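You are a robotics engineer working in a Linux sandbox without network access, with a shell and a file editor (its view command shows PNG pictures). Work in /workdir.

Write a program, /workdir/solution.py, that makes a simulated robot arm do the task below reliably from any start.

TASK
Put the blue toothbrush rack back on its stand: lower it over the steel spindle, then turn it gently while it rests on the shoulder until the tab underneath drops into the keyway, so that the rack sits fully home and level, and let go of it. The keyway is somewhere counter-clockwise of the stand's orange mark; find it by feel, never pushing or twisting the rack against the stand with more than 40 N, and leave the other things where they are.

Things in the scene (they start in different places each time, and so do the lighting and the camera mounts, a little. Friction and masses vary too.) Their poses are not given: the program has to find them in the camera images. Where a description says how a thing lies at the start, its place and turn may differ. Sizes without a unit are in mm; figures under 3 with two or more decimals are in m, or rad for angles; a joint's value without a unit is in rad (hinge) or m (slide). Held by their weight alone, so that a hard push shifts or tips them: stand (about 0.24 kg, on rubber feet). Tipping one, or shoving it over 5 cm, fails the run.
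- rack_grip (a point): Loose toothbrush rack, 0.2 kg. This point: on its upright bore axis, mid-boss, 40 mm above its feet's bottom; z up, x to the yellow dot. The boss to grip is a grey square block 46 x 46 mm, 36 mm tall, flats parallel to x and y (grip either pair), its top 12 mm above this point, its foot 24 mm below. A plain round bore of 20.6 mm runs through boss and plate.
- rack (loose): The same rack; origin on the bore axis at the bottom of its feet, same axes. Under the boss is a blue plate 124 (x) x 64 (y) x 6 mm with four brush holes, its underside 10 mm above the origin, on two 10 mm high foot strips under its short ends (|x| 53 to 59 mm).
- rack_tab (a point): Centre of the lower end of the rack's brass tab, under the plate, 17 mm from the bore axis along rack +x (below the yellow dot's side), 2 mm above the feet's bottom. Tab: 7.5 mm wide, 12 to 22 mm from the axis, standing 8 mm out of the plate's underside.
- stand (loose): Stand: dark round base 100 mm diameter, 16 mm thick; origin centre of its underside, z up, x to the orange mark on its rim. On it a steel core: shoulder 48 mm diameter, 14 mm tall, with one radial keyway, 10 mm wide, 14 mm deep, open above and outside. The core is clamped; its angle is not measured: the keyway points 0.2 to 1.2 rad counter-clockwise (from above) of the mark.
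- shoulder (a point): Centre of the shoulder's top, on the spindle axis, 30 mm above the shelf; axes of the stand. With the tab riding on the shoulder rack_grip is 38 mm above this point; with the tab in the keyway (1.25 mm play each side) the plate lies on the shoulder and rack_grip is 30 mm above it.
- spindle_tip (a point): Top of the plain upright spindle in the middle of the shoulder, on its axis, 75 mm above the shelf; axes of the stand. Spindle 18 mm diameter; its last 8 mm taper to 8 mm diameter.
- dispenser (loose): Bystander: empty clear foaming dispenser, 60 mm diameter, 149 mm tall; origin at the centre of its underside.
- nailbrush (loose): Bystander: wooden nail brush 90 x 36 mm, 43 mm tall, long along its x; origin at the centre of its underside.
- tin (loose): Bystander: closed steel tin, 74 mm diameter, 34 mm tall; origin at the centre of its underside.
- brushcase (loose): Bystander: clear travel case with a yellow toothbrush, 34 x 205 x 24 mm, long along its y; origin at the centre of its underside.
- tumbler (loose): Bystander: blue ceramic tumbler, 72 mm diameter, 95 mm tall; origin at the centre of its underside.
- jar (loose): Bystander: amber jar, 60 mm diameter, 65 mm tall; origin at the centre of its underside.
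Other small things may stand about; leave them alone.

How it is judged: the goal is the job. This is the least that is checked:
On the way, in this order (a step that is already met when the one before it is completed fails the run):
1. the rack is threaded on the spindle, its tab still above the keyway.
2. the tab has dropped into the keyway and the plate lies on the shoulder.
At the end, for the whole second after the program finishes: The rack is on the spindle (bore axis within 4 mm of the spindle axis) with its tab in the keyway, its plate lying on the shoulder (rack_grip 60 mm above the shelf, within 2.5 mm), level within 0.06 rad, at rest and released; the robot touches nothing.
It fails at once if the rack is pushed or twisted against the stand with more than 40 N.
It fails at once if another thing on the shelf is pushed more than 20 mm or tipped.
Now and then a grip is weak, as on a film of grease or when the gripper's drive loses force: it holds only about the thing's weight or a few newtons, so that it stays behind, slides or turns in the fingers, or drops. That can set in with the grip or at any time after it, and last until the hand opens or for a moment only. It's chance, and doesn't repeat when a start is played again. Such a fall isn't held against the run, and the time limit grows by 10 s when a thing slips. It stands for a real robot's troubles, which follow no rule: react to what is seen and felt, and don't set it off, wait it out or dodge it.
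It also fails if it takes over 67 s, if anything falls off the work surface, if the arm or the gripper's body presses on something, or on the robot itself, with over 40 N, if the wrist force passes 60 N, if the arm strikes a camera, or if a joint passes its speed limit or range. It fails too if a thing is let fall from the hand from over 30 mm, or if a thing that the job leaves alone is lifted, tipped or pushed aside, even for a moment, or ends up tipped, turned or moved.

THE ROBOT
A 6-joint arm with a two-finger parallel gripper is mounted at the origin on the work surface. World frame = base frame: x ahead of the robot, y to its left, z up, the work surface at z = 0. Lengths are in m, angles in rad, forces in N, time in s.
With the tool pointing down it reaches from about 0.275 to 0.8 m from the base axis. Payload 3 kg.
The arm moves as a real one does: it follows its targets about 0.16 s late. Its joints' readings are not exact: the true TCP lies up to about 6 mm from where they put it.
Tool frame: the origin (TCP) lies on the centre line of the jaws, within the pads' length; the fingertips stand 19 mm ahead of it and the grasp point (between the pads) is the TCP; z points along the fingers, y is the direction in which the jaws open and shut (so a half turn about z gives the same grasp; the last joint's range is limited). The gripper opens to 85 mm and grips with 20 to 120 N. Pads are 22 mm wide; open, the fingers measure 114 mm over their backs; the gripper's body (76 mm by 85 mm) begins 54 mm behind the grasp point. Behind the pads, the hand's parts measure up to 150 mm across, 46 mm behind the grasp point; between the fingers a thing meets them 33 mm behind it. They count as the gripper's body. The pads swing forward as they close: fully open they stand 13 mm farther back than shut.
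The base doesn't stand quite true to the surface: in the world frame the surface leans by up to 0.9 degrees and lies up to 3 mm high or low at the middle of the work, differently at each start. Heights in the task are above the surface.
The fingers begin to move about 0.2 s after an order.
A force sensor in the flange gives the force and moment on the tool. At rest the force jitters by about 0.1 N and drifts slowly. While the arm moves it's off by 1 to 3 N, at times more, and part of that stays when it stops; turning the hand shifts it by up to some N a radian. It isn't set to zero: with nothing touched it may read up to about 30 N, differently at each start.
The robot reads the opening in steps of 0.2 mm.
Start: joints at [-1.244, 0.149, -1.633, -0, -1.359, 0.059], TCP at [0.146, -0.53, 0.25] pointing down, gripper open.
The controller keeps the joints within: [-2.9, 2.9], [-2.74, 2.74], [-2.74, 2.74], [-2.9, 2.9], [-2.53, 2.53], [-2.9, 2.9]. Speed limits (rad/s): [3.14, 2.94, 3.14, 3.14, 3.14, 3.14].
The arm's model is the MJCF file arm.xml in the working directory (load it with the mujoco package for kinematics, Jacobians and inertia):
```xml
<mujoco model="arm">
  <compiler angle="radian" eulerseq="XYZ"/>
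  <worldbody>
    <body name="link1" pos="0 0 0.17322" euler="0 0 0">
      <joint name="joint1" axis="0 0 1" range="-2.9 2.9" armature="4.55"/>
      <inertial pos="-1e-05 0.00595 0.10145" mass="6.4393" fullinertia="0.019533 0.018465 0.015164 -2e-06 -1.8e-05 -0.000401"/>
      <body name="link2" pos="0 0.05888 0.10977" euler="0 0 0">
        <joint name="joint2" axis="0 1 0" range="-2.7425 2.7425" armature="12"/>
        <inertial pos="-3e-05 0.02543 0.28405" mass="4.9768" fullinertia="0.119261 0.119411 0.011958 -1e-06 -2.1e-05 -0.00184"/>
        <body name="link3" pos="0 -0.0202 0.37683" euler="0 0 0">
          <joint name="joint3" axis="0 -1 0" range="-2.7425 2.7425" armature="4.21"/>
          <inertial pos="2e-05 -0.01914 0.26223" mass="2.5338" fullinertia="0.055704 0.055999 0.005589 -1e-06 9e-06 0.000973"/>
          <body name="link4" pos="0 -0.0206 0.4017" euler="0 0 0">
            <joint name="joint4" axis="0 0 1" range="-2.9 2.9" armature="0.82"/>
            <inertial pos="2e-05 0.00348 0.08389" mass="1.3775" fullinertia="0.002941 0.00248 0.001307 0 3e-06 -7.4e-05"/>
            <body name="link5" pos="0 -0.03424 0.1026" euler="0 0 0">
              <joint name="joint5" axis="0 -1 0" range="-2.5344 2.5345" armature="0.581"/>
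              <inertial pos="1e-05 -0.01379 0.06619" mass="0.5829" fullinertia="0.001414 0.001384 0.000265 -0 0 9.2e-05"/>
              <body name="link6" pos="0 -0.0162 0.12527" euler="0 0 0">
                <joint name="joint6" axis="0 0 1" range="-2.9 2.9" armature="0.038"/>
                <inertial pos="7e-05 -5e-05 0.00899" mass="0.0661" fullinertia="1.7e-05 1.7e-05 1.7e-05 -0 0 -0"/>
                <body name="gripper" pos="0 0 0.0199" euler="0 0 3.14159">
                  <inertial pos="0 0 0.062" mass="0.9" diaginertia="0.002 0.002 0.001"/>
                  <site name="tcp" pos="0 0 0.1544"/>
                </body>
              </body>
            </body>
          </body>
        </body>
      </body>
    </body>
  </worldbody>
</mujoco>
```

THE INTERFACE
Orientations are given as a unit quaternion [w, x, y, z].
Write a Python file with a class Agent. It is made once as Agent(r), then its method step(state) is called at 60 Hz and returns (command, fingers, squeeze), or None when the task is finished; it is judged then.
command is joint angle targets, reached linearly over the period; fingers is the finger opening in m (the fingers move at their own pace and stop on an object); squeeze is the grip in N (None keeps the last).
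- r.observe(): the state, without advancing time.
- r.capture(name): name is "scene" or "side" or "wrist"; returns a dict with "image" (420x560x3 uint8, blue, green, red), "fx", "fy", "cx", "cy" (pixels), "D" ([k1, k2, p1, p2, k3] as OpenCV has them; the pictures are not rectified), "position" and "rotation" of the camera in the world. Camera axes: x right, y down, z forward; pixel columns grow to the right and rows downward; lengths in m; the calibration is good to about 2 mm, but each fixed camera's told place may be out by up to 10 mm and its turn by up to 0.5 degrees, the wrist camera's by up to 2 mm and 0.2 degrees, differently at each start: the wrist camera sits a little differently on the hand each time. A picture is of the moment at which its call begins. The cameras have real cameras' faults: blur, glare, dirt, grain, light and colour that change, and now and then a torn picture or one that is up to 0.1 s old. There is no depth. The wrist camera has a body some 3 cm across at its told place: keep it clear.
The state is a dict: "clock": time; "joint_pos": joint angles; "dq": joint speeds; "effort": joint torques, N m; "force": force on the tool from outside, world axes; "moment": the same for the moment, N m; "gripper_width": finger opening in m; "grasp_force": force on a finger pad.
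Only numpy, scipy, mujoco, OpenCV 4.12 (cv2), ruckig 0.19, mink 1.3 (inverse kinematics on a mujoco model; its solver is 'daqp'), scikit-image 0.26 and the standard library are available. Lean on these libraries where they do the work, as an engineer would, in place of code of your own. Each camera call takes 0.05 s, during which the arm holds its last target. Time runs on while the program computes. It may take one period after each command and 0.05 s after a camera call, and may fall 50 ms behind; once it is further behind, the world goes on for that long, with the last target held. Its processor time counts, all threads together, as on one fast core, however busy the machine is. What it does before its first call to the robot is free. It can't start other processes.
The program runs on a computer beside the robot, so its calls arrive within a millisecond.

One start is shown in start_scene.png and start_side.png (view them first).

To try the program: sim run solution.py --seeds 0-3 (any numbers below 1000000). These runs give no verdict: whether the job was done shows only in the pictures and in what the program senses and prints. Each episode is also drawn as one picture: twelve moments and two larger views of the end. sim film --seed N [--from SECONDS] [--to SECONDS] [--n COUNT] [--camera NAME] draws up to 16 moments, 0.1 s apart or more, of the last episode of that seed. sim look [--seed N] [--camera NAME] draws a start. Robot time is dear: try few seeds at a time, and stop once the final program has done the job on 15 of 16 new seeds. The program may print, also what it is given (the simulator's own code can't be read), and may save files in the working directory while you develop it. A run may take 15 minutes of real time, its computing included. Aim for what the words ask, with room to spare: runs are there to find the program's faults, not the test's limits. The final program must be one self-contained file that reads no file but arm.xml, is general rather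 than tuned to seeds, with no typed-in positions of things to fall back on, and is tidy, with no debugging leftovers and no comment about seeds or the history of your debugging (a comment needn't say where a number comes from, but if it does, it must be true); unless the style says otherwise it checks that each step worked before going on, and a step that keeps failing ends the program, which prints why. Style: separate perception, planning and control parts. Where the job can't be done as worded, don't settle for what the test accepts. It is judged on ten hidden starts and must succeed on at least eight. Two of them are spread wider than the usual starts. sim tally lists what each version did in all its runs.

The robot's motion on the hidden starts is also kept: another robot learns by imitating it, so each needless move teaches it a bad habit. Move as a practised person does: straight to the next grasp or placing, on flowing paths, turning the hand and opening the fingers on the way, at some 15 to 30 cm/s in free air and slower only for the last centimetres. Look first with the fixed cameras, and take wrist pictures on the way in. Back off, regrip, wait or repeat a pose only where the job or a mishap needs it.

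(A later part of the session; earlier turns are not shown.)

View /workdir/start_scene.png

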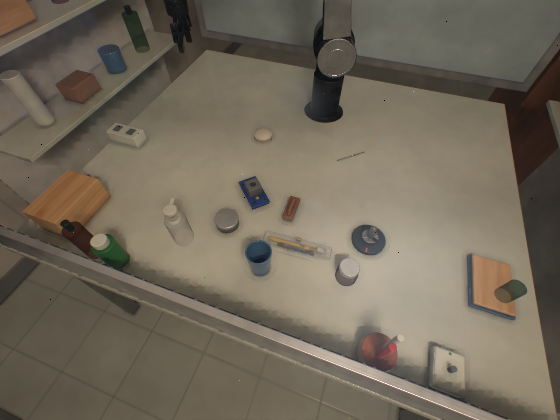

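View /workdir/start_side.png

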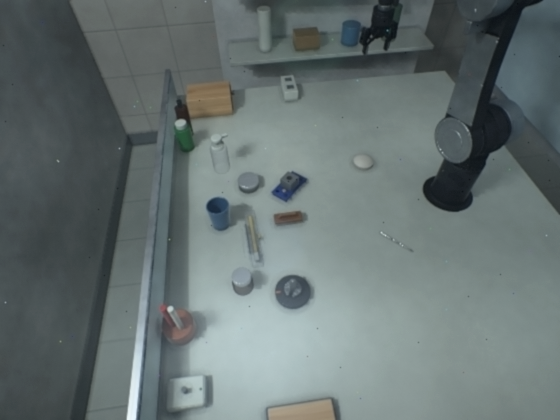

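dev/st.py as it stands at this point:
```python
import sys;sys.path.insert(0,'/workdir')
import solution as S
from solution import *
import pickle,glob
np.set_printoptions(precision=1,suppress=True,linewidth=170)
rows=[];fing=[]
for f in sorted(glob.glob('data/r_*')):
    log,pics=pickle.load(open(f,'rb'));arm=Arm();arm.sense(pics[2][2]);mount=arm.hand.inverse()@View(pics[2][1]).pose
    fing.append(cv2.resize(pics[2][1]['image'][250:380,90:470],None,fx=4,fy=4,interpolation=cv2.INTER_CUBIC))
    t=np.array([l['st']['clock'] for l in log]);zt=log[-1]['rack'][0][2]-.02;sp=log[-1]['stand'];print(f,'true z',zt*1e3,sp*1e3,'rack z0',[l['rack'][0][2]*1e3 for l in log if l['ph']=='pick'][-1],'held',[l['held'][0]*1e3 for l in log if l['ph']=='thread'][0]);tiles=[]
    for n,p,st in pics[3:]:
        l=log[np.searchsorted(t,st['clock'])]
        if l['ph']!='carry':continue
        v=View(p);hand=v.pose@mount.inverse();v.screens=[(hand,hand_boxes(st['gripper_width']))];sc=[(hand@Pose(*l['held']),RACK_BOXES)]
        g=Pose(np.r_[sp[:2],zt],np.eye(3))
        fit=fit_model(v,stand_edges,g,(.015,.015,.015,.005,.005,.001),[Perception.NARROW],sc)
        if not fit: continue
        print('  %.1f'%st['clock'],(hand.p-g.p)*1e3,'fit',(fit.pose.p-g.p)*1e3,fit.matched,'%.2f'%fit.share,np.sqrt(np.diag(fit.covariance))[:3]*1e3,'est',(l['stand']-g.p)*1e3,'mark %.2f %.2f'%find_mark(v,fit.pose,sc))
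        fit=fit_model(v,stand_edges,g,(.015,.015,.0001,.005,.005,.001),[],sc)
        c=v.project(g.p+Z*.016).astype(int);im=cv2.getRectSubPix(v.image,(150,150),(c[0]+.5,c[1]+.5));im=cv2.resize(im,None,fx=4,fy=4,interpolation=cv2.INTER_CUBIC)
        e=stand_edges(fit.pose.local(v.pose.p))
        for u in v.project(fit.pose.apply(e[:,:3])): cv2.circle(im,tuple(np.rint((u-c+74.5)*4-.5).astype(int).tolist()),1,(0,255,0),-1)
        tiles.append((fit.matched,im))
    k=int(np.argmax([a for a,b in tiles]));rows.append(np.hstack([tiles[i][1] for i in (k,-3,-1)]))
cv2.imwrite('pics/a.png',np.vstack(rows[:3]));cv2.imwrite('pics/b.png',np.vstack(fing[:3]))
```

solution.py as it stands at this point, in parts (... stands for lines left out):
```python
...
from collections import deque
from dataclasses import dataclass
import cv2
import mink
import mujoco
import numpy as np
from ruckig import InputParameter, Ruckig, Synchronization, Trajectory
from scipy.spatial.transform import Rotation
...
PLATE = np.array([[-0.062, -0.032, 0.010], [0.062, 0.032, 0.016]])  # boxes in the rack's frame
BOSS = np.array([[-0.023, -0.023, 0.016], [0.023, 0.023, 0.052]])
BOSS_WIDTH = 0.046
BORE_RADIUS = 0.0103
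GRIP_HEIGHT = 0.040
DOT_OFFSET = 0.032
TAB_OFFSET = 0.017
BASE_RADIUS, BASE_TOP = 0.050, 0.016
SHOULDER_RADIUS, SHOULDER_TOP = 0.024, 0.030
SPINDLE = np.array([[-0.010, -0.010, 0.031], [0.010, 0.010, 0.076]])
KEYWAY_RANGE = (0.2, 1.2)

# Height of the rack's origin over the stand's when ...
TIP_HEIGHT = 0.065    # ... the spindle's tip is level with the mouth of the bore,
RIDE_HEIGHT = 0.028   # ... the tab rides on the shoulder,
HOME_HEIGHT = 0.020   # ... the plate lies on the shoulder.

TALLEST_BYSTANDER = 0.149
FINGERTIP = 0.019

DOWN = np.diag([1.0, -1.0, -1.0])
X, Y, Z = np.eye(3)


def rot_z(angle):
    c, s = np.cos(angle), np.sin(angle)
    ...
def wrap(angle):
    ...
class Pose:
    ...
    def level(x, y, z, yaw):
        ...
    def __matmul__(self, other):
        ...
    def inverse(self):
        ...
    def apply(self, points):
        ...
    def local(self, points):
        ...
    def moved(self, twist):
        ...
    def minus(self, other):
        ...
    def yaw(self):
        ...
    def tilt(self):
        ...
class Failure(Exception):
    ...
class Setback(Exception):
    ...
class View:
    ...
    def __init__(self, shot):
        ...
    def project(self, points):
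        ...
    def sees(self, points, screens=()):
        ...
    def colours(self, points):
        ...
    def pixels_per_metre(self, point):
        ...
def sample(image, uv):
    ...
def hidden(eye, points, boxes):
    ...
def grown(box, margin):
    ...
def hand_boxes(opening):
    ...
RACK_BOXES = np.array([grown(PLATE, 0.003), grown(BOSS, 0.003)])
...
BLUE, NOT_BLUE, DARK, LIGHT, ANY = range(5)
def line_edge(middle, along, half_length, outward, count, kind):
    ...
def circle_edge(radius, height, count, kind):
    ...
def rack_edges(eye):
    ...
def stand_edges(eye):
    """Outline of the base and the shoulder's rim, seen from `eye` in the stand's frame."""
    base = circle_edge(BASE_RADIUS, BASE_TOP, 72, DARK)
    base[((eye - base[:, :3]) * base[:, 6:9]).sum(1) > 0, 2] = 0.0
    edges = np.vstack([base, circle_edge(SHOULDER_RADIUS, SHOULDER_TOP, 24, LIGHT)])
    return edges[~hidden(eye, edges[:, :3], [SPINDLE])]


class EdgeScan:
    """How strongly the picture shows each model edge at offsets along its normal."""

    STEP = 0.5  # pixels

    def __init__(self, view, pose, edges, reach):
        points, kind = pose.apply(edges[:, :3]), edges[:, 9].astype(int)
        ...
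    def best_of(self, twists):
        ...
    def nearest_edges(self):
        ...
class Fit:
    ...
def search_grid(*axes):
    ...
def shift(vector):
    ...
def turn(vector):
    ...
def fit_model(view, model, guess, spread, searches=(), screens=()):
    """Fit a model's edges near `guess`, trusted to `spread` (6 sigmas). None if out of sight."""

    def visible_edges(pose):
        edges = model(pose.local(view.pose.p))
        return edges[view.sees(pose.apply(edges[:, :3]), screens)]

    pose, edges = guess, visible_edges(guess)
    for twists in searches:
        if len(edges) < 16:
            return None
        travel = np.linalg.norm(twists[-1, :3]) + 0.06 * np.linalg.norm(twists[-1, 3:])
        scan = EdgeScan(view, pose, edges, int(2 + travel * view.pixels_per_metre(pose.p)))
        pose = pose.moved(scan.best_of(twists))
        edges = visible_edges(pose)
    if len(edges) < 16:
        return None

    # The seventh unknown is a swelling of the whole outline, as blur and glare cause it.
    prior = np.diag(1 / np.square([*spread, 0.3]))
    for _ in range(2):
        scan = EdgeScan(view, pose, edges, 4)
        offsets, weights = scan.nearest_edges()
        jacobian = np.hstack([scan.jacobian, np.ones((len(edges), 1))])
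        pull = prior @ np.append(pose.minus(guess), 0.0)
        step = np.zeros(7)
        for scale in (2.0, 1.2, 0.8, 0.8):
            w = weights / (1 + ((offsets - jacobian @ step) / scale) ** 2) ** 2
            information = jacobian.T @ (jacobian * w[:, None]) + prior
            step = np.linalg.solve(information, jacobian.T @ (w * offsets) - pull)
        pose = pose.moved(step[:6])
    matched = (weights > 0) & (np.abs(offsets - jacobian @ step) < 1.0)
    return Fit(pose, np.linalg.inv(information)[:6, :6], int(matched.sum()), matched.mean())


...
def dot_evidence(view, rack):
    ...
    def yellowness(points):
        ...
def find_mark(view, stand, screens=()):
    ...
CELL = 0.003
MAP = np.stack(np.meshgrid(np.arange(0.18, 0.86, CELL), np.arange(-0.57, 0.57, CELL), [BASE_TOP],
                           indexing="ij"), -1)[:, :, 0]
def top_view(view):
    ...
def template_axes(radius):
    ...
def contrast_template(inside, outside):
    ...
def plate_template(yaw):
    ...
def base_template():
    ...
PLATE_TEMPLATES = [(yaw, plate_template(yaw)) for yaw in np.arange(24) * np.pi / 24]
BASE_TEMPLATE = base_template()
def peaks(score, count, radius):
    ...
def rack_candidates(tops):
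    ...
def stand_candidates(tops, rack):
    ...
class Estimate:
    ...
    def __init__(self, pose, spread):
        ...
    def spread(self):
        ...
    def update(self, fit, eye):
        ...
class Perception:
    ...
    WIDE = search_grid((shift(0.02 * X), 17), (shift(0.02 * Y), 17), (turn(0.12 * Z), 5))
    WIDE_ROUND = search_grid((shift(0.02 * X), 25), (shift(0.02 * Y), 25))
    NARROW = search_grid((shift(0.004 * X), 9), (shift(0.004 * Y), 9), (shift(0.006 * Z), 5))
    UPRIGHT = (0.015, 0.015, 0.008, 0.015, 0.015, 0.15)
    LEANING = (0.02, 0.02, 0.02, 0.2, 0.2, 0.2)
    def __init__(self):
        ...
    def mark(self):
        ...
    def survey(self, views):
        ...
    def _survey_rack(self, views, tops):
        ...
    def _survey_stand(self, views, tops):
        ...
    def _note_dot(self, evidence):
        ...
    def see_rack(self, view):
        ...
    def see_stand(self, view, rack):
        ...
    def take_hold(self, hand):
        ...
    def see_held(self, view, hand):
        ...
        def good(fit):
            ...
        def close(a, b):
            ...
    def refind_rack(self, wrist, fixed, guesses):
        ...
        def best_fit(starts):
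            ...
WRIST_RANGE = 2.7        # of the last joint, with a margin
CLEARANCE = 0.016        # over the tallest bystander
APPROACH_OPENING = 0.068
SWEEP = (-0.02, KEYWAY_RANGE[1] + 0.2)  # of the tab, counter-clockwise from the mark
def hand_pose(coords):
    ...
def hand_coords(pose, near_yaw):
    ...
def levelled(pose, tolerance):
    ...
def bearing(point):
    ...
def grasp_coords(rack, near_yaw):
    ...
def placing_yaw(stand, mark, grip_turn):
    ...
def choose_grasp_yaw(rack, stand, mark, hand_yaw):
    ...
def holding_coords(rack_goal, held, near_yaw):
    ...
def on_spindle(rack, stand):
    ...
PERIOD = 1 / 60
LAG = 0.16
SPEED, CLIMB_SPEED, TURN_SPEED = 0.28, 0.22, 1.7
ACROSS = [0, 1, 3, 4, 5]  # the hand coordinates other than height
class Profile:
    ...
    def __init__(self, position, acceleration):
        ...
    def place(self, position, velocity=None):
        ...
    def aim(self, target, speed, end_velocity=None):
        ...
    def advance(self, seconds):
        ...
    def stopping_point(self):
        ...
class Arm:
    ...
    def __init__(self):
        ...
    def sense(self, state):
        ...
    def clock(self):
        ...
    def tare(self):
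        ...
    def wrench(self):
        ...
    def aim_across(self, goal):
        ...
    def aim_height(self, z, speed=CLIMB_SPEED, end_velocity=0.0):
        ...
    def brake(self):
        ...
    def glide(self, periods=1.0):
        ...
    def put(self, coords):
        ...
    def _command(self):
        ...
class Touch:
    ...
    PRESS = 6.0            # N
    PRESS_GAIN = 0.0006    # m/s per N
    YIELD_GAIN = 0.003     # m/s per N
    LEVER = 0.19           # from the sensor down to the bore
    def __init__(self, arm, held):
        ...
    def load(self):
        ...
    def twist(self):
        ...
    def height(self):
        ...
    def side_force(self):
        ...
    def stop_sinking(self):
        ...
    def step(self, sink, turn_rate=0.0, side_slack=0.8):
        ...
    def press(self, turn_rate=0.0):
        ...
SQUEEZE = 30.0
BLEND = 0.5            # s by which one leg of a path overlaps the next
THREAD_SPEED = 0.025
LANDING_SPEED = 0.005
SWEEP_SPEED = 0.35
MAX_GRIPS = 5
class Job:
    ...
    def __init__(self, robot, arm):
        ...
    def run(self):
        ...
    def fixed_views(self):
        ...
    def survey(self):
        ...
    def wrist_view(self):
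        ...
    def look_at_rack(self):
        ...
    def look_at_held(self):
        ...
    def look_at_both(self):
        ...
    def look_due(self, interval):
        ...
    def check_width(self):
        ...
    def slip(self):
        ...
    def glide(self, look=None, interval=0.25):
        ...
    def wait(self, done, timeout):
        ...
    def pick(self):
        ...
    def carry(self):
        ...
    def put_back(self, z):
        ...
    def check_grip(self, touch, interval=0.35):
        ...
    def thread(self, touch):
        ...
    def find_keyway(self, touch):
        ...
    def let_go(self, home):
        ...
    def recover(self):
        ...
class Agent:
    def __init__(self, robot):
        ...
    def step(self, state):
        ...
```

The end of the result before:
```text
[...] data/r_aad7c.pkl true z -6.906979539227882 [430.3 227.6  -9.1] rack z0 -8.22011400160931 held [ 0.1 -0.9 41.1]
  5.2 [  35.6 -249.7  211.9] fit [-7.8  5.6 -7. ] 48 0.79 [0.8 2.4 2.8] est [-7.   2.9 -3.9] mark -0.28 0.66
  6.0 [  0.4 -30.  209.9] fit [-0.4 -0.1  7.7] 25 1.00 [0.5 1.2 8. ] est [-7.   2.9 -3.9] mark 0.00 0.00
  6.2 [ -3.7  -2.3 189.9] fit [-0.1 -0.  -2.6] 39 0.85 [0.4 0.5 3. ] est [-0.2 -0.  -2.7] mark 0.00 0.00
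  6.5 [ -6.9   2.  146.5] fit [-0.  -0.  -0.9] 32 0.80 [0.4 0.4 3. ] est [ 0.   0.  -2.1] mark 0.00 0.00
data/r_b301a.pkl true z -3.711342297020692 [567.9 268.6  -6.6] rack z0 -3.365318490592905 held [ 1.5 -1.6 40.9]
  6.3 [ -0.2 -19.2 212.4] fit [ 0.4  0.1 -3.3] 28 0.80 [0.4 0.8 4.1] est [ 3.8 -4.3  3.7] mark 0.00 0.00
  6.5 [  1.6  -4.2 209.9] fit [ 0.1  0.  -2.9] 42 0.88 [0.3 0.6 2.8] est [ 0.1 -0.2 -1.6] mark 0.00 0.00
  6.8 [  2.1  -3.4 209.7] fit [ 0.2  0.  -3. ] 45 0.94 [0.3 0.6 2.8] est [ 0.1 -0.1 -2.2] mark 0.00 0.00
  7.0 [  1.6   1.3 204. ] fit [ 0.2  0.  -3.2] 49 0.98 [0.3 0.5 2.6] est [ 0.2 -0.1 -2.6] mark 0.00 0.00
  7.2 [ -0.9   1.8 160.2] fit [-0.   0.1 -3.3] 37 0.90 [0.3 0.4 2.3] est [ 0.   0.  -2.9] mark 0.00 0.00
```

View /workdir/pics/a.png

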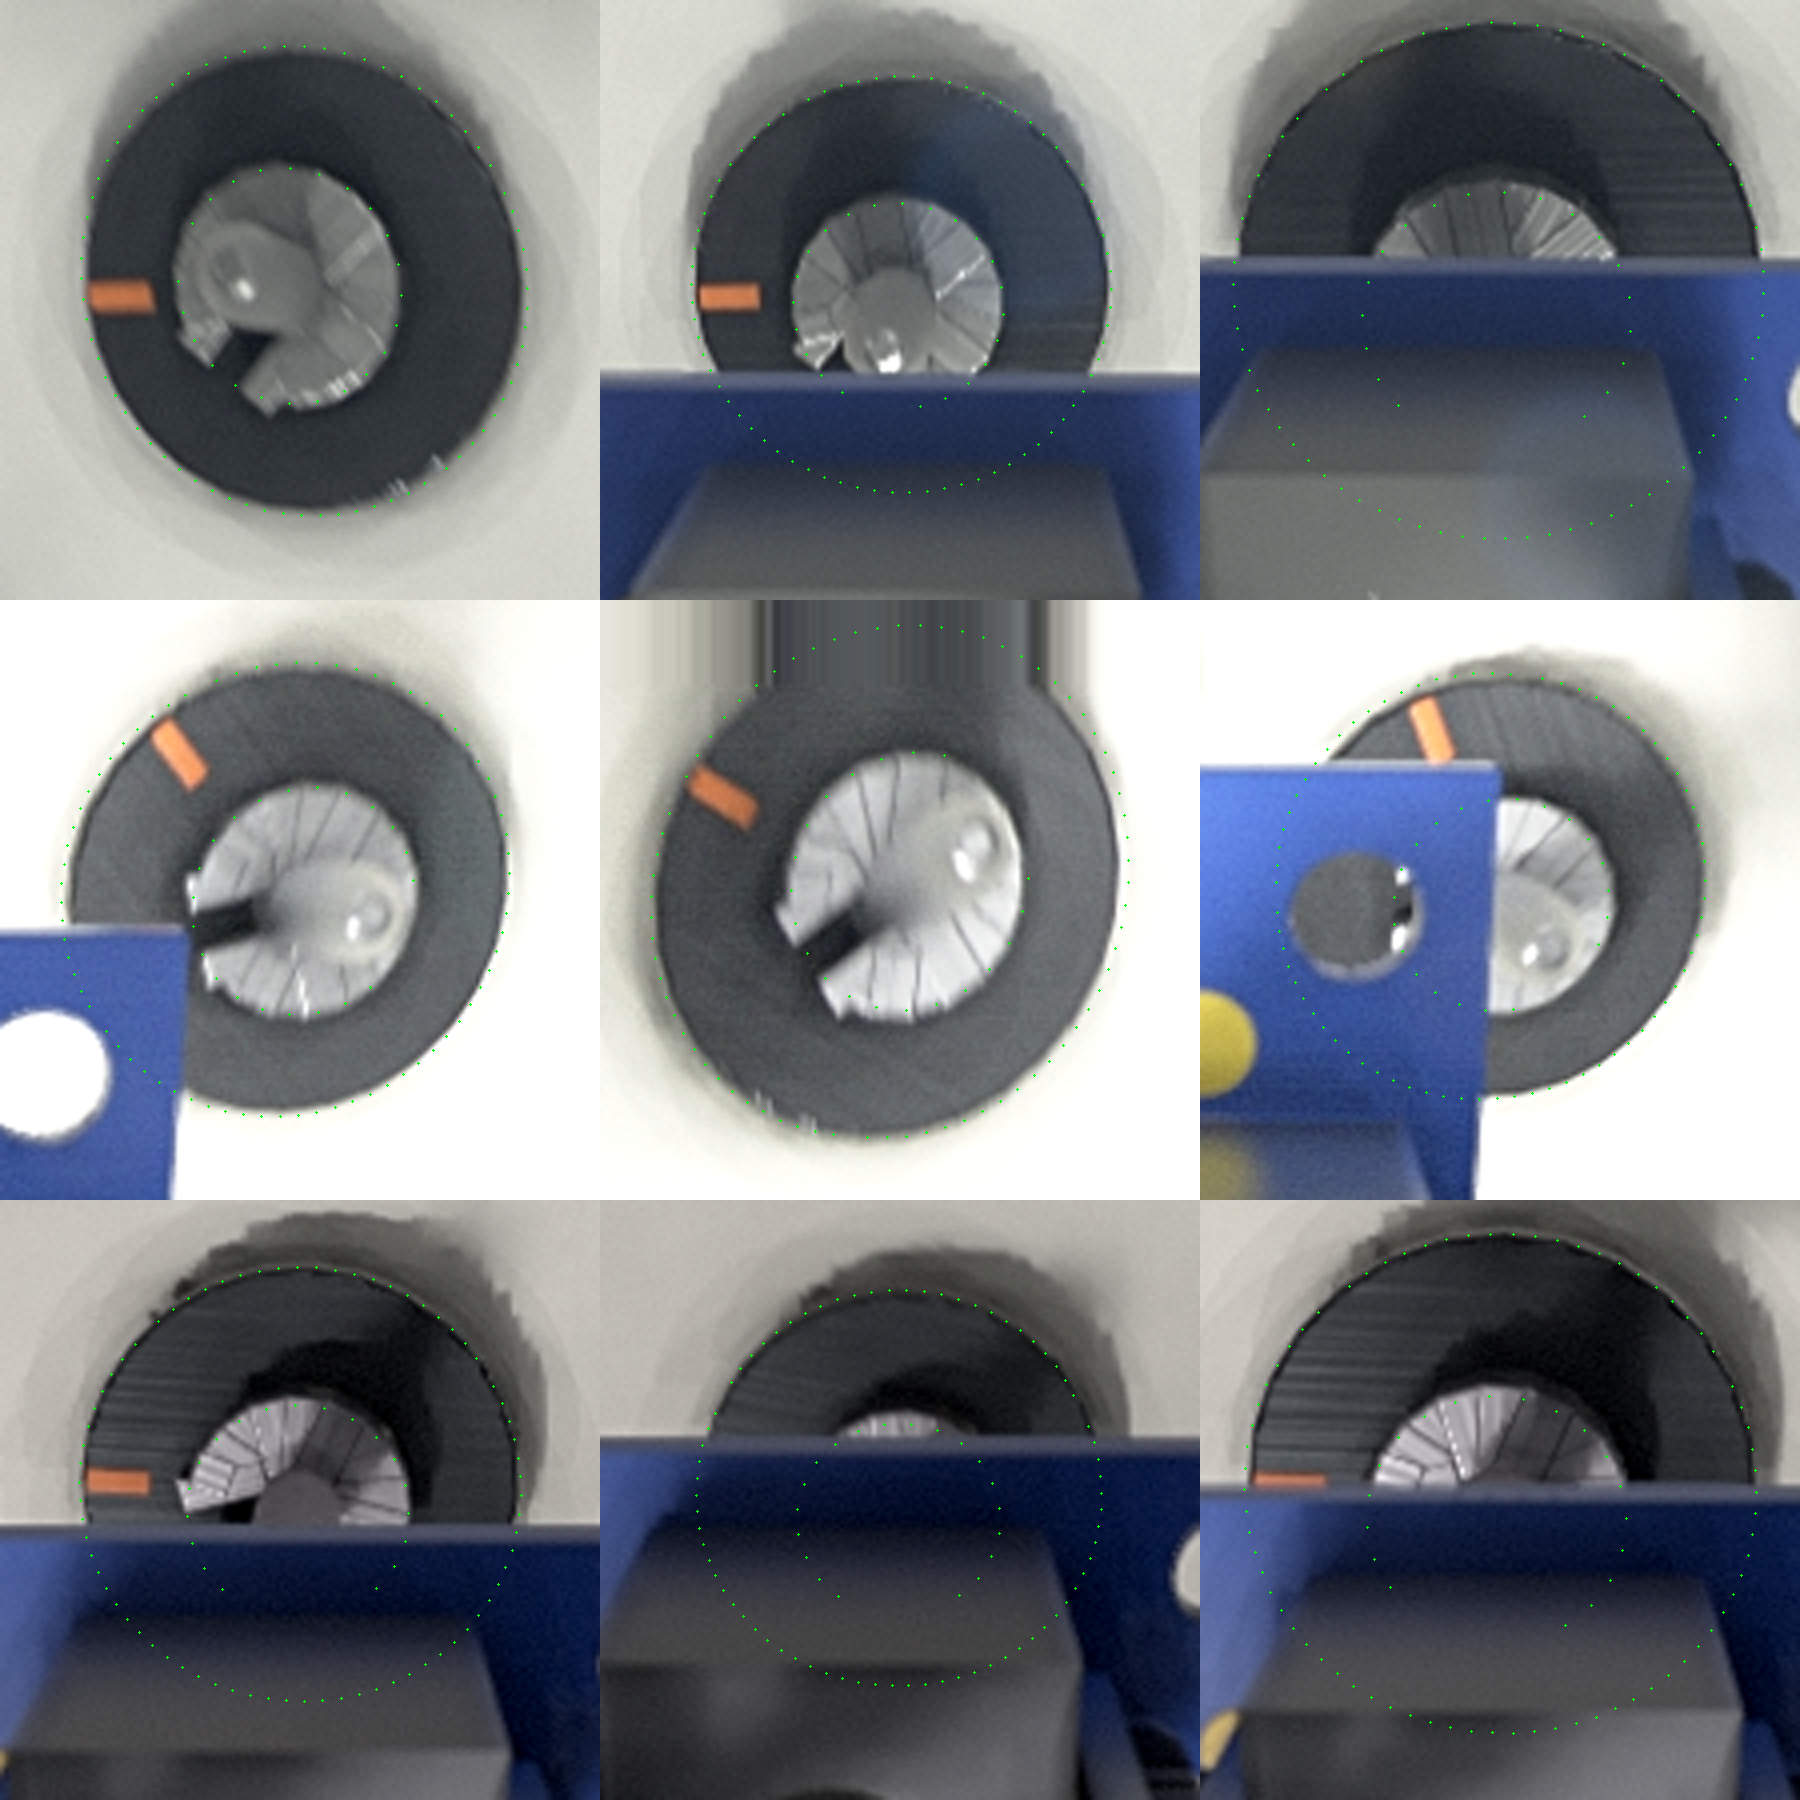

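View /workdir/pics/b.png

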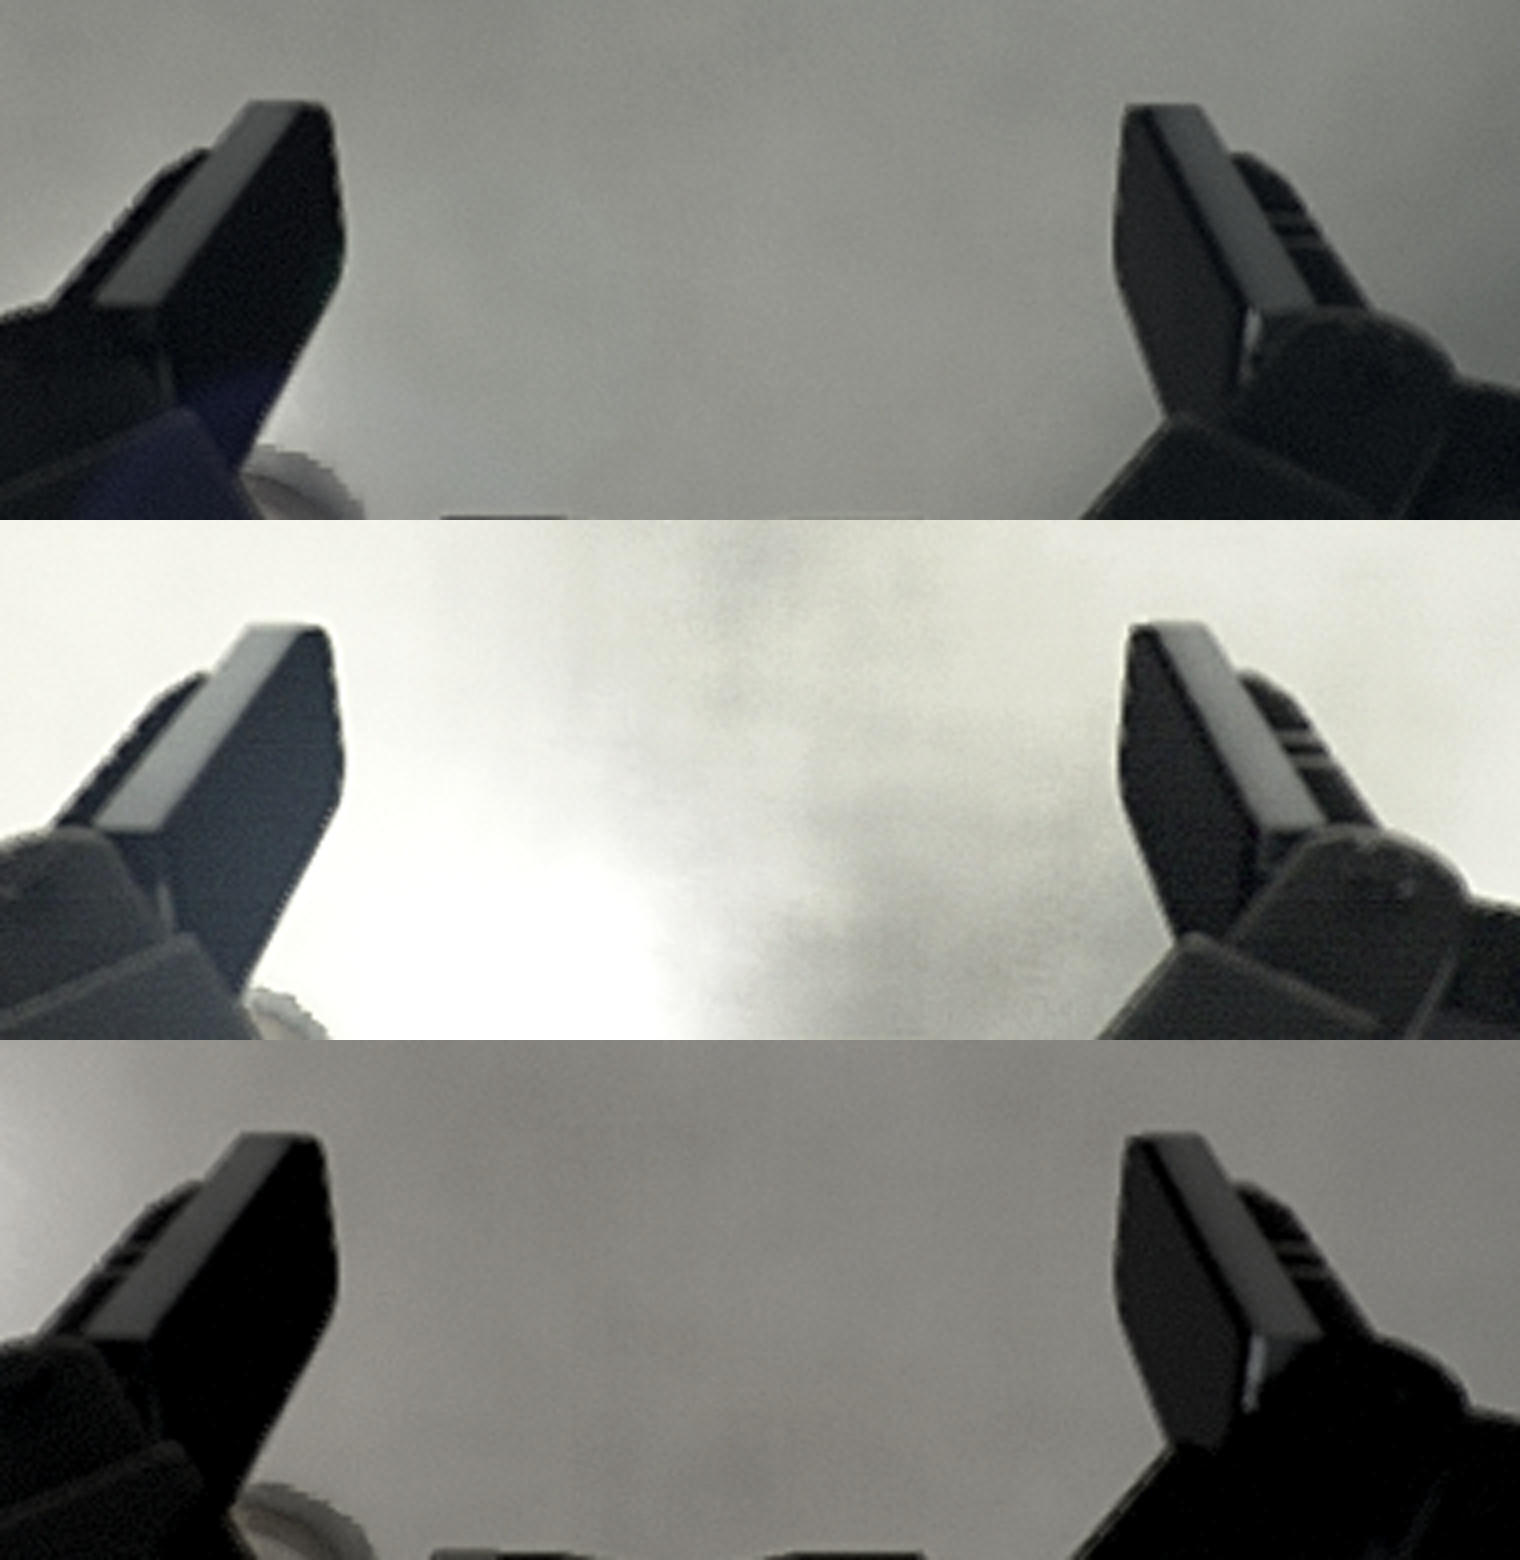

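```bash
cd /workdir; python - <<'E'
s=open('solution.py').read()
s=s.replace('''    base = circle_edge(BASE_RADIUS, BASE_TOP, 72, DARK)
    base[((eye - base[:, :3]) * base[:, 6:9]).sum(1) > 0, 2] = 0.0
''','''    base = circle_edge(BASE_RADIUS - 0.0004, BASE_TOP - 0.0005, 72, DARK)  # its edges are rounded
    base[((eye - base[:, :3]) * base[:, 6:9]).sum(1) > 0, 2] = 0.001
''')
s=s.replace('''class EdgeScan:''','''def pad_edges(opening):
    """Outline of the fully open finger pads in the tool frame, as the wrist camera sees it."""
    tip, edges = FINGERTIP - PAD_SWING, []
    for side in (Y, -Y):
        face = side * opening / 2
        edges += [line_edge(face + Z * tip, X, 0.007, Z, 8, DARK),
                  line_edge(face + side * 0.0035 + X * PAD_HALF_WIDTH + Z * (tip - 0.001), Y, 0.0025, X, 5, DARK),
                  line_edge(face - X * PAD_HALF_WIDTH + Z * (tip - 0.014), Z, 0.009, -X, 8, DARK)]
    return np.vstack(edges)


class EdgeScan:''')
s=s.replace("FINGERTIP = 0.019\n","FINGERTIP, PAD_SWING, PAD_HALF_WIDTH = 0.019, 0.013, 0.011\n")
s=s.replace('''    # The seventh unknown is a swelling of the whole outline, as blur and glare cause it.
    prior = np.diag(1 / np.square([*spread, 0.3]))''','''    # The seventh unknown is how far light areas spill over dark ones, through blur and glare.
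    prior = np.diag(1 / np.square([*spread, 0.4]))
    spill = np.where(edges[:, 9:] == LIGHT, 1.0, -1.0)''').replace("np.hstack([scan.jacobian, np.ones((len(edges), 1))])","np.hstack([scan.jacobian, spill])")
open('solution.py','w').write(s)
E
cat > dev/pad.py <<'E'
import sys;sys.path.insert(0,'/workdir')
from solution import *
import pickle,glob
np.set_printoptions(precision=2,suppress=True,linewidth=170)
items=[(p,d['st'],f) for f in sorted(glob.glob('data/p0_*')) for d in [pickle.load(open(f,'rb'))] for p in d['wrist'][:1]]
for f in sorted(glob.glob('data/r_*')):
    log,pics=pickle.load(open(f,'rb'));w=[x for x in pics if x[0]=='wrist'][0];items.append((w[1],w[2],f+str([l['held'][0]*1e3 for l in log if l['ph']=='thread'][:1])))
A=[]
for p,st,f in items:
    arm=Arm();arm.sense(st);v=View(p);e=pad_edges(st['gripper_width'])
    fit=fit_model(v,lambda eye:e,arm.hand,(.002,.002,.002,1e-4,1e-4,1e-4),[Perception.NARROW])
    A.append(arm.hand.local(fit.pose.p)*1e3);print(A[-1],fit.matched,np.sqrt(np.diag(fit.covariance))[:3]*1e3,f)
print(np.mean(A,0),np.std(A,0))
im=cv2.resize(v.image[250:380,90:470],None,fx=4,fy=4,interpolation=cv2.INTER_CUBIC)
for u in v.project(fit.pose.apply(e[:,:3])): cv2.circle(im,tuple(np.rint((u-[90,250]+.5)*4-.5).astype(int).tolist()),1,(0,255,0),-1)
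cv2.imwrite('pics/b.png',im)
E
python dev/pad.py; python dev/st.py
```

```bash
cd /workdir; python dev/pad.py >/dev/null
```

View /workdir/pics/b.png

```text
[-2.03 -0.78 -0.38] 40 [0.11 0.29 0.61] data/p0_00.pkl
[-3.58 -0.55  0.58] 41 [0.12 0.3  0.64] data/p0_01.pkl
[-2.99 -2.18  0.12] 40 [0.11 0.29 0.62] data/p0_02.pkl
[-2.91 -0.21 -0.35] 35 [0.11 0.34 0.61] data/p0_03.pkl
[-0.81 -0.35  1.2 ] 41 [0.12 0.27 0.63] data/p0_04.pkl
[-1.86 -0.19 -1.  ] 34 [0.11 0.33 0.6 ] data/p0_05.pkl
[-1.61 -0.75  1.77] 34 [0.12 0.34 0.64] data/p0_06.pkl
[-2.14 -1.37 -0.14] 39 [0.11 0.29 0.62] data/p0_07.pkl
[-3.59 -0.55  0.57] 41 [0.12 0.3  0.65] data/r_6806f.pkl[array([ 1.36, -0.18, 40.38])]
[-2.92 -0.21 -0.35] 35 [0.11 0.34 0.61] data/r_6dbec.pkl[array([ 0.76, -0.03, 40.26])]
[-2.02 -0.77 -0.36] 39 [0.11 0.29 0.61] data/r_aad7c.pkl[array([ 0.06, -0.85, 41.15])]
[-3.   -2.18  0.12] 40 [0.11 0.29 0.62] data/r_b301a.pkl[array([ 1.49, -1.56, 40.94])]
[-2.46 -0.84  0.15] [0.81 0.68 0.74]
data/r_6806f.pkl true z -7.435812340036013 [ 540.8 -201.   -11.7] rack z0 -3.6019200114486627 held [ 1.4 -0.2 40.4]
  6.7 [-21.9 225.8 214.6] fit [-1.1 -2.5  0.5] 18 1.00 [ 2.7  3.7 10.6] est [4.2 6.4 7.4] mark 0.00 0.00
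  7.0 [-17.8 165.7 215.1] fit [-0.2 -2.4 -2.9] 56 0.95 [0.5 0.5 2. ] est [ 0.2 -3.5 -6.2] mark -0.46 0.61
  7.2 [-10.9 105.8 215.4] fit [-0.9 -1.8 -0.8] 87 0.92 [0.3 0.3 1.3] est [-0.1 -2.6 -6.1] mark -0.44 0.66
  7.4 [ -6.2  48.  215.4] fit [-0.9 -1.7 -0.5] 81 0.90 [0.3 0.2 1.4] est [-0.3 -1.7 -5.6] mark -0.43 0.75
  7.6 [ -4.6  10.2 209.7] fit [-0.5 -1.2 -1.1] 56 0.98 [0.3 0.3 2. ] est [-0.2 -0.9 -5.2] mark -0.44 0.65
  7.8 [  2.6  -0.9 180.1] fit [-0.5 -1.1  0.2] 44 0.98 [0.3 0.4 3. ] est [-0.1 -0.6 -5. ] mark 0.00 0.00
  8.0 [  2.3  -0.8 136.9] fit [-0.4 -0.6  2.5] 28 0.78 [0.4 0.5 3.1] est [ 0.   0.  -4.3] mark 0.00 0.00
data/r_6dbec.pkl true z -1.5797187919231945 [482.1 -47.6  -7.7] rack z0 -0.5431392327404716 held [ 0.8 -0.  40.3]
  5.9 [-20.1 186.9 205.8] fit [ 2.5 -0.2 -9.3] 21 0.84 [0.9 1.9 8.9] est [0.1 0.2 1.5] mark 0.00 0.00
  6.1 [-16.3 144.5 205.8] fit [ 1.9  1.2 -1.8] 62 0.82 [0.3 0.4 1.4] est [ 1.6  0.2 -6. ] mark 0.23 0.48
  6.3 [-11.6 101.4 206. ] fit [ 1.   1.2 -1.5] 76 0.97 [0.3 0.4 1.3] est [ 0.6  0.3 -6.1] mark 0.23 0.56
  6.6 [ -8.8  64.2 206. ] fit [ 0.3  0.5 -1.9] 51 0.98 [0.5 0.6 2.3] est [ 0.   0.  -6.1] mark 0.00 0.00
data/r_aad7c.pkl true z -6.906979539227882 [430.3 227.6  -9.1] rack z0 -8.22011400160931 held [ 0.1 -0.9 41.1]
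  5.2 [  35.6 -249.7  211.9] fit [-5.7  0.5 -1. ] 48 0.80 [0.9 2.6 3.1] est [-7.   2.9 -3.9] mark -0.28 0.67
  6.0 [  0.4 -30.  209.9] fit [-0.6 -0.8  8.6] 25 1.00 [0.5 1.3 8.2] est [-7.   2.9 -3.9] mark 0.00 0.00
  6.2 [ -3.7  -2.3 189.9] fit [-0.6 -0.9  1.6] 38 0.83 [0.4 0.4 3.3] est [-0.2 -0.  -2.7] mark 0.00 0.00
  6.5 [ -6.9   2.  146.5] fit [-0.5 -0.8  2.1] 33 0.85 [0.4 0.4 3.2] est [ 0.   0.  -2.1] mark 0.00 0.00
data/r_b301a.pkl true z -3.711342297020692 [567.9 268.6  -6.6] rack z0 -3.365318490592905 held [ 1.5 -1.6 40.9]
  6.3 [ -0.2 -19.2 212.4] fit [ 0.1 -1.1  1.5] 28 0.80 [0.4 0.9 5.5] est [ 3.8 -4.3  3.7] mark 0.00 0.00
  6.5 [  1.6  -4.2 209.9] fit [ 0.  -0.8  1. ] 43 0.90 [0.3 0.4 3.3] est [ 0.1 -0.2 -1.6] mark 0.00 0.00
  6.8 [  2.1  -3.4 209.7] fit [ 0.  -0.8  1.3] 45 0.96 [0.3 0.5 3.6] est [ 0.1 -0.1 -2.2] mark 0.00 0.00
  7.0 [  1.6   1.3 204. ] fit [ 0.1 -0.7  0.6] 49 0.98 [0.3 0.4 3. ] est [ 0.2 -0.1 -2.6] mark 0.00 0.00
  7.2 [ -0.9   1.8 160.2] fit [-0.2 -0.7  0.5] 41 0.95 [0.3 0.4 2.8] est [ 0.   0.  -2.9] mark 0.00 0.00
```

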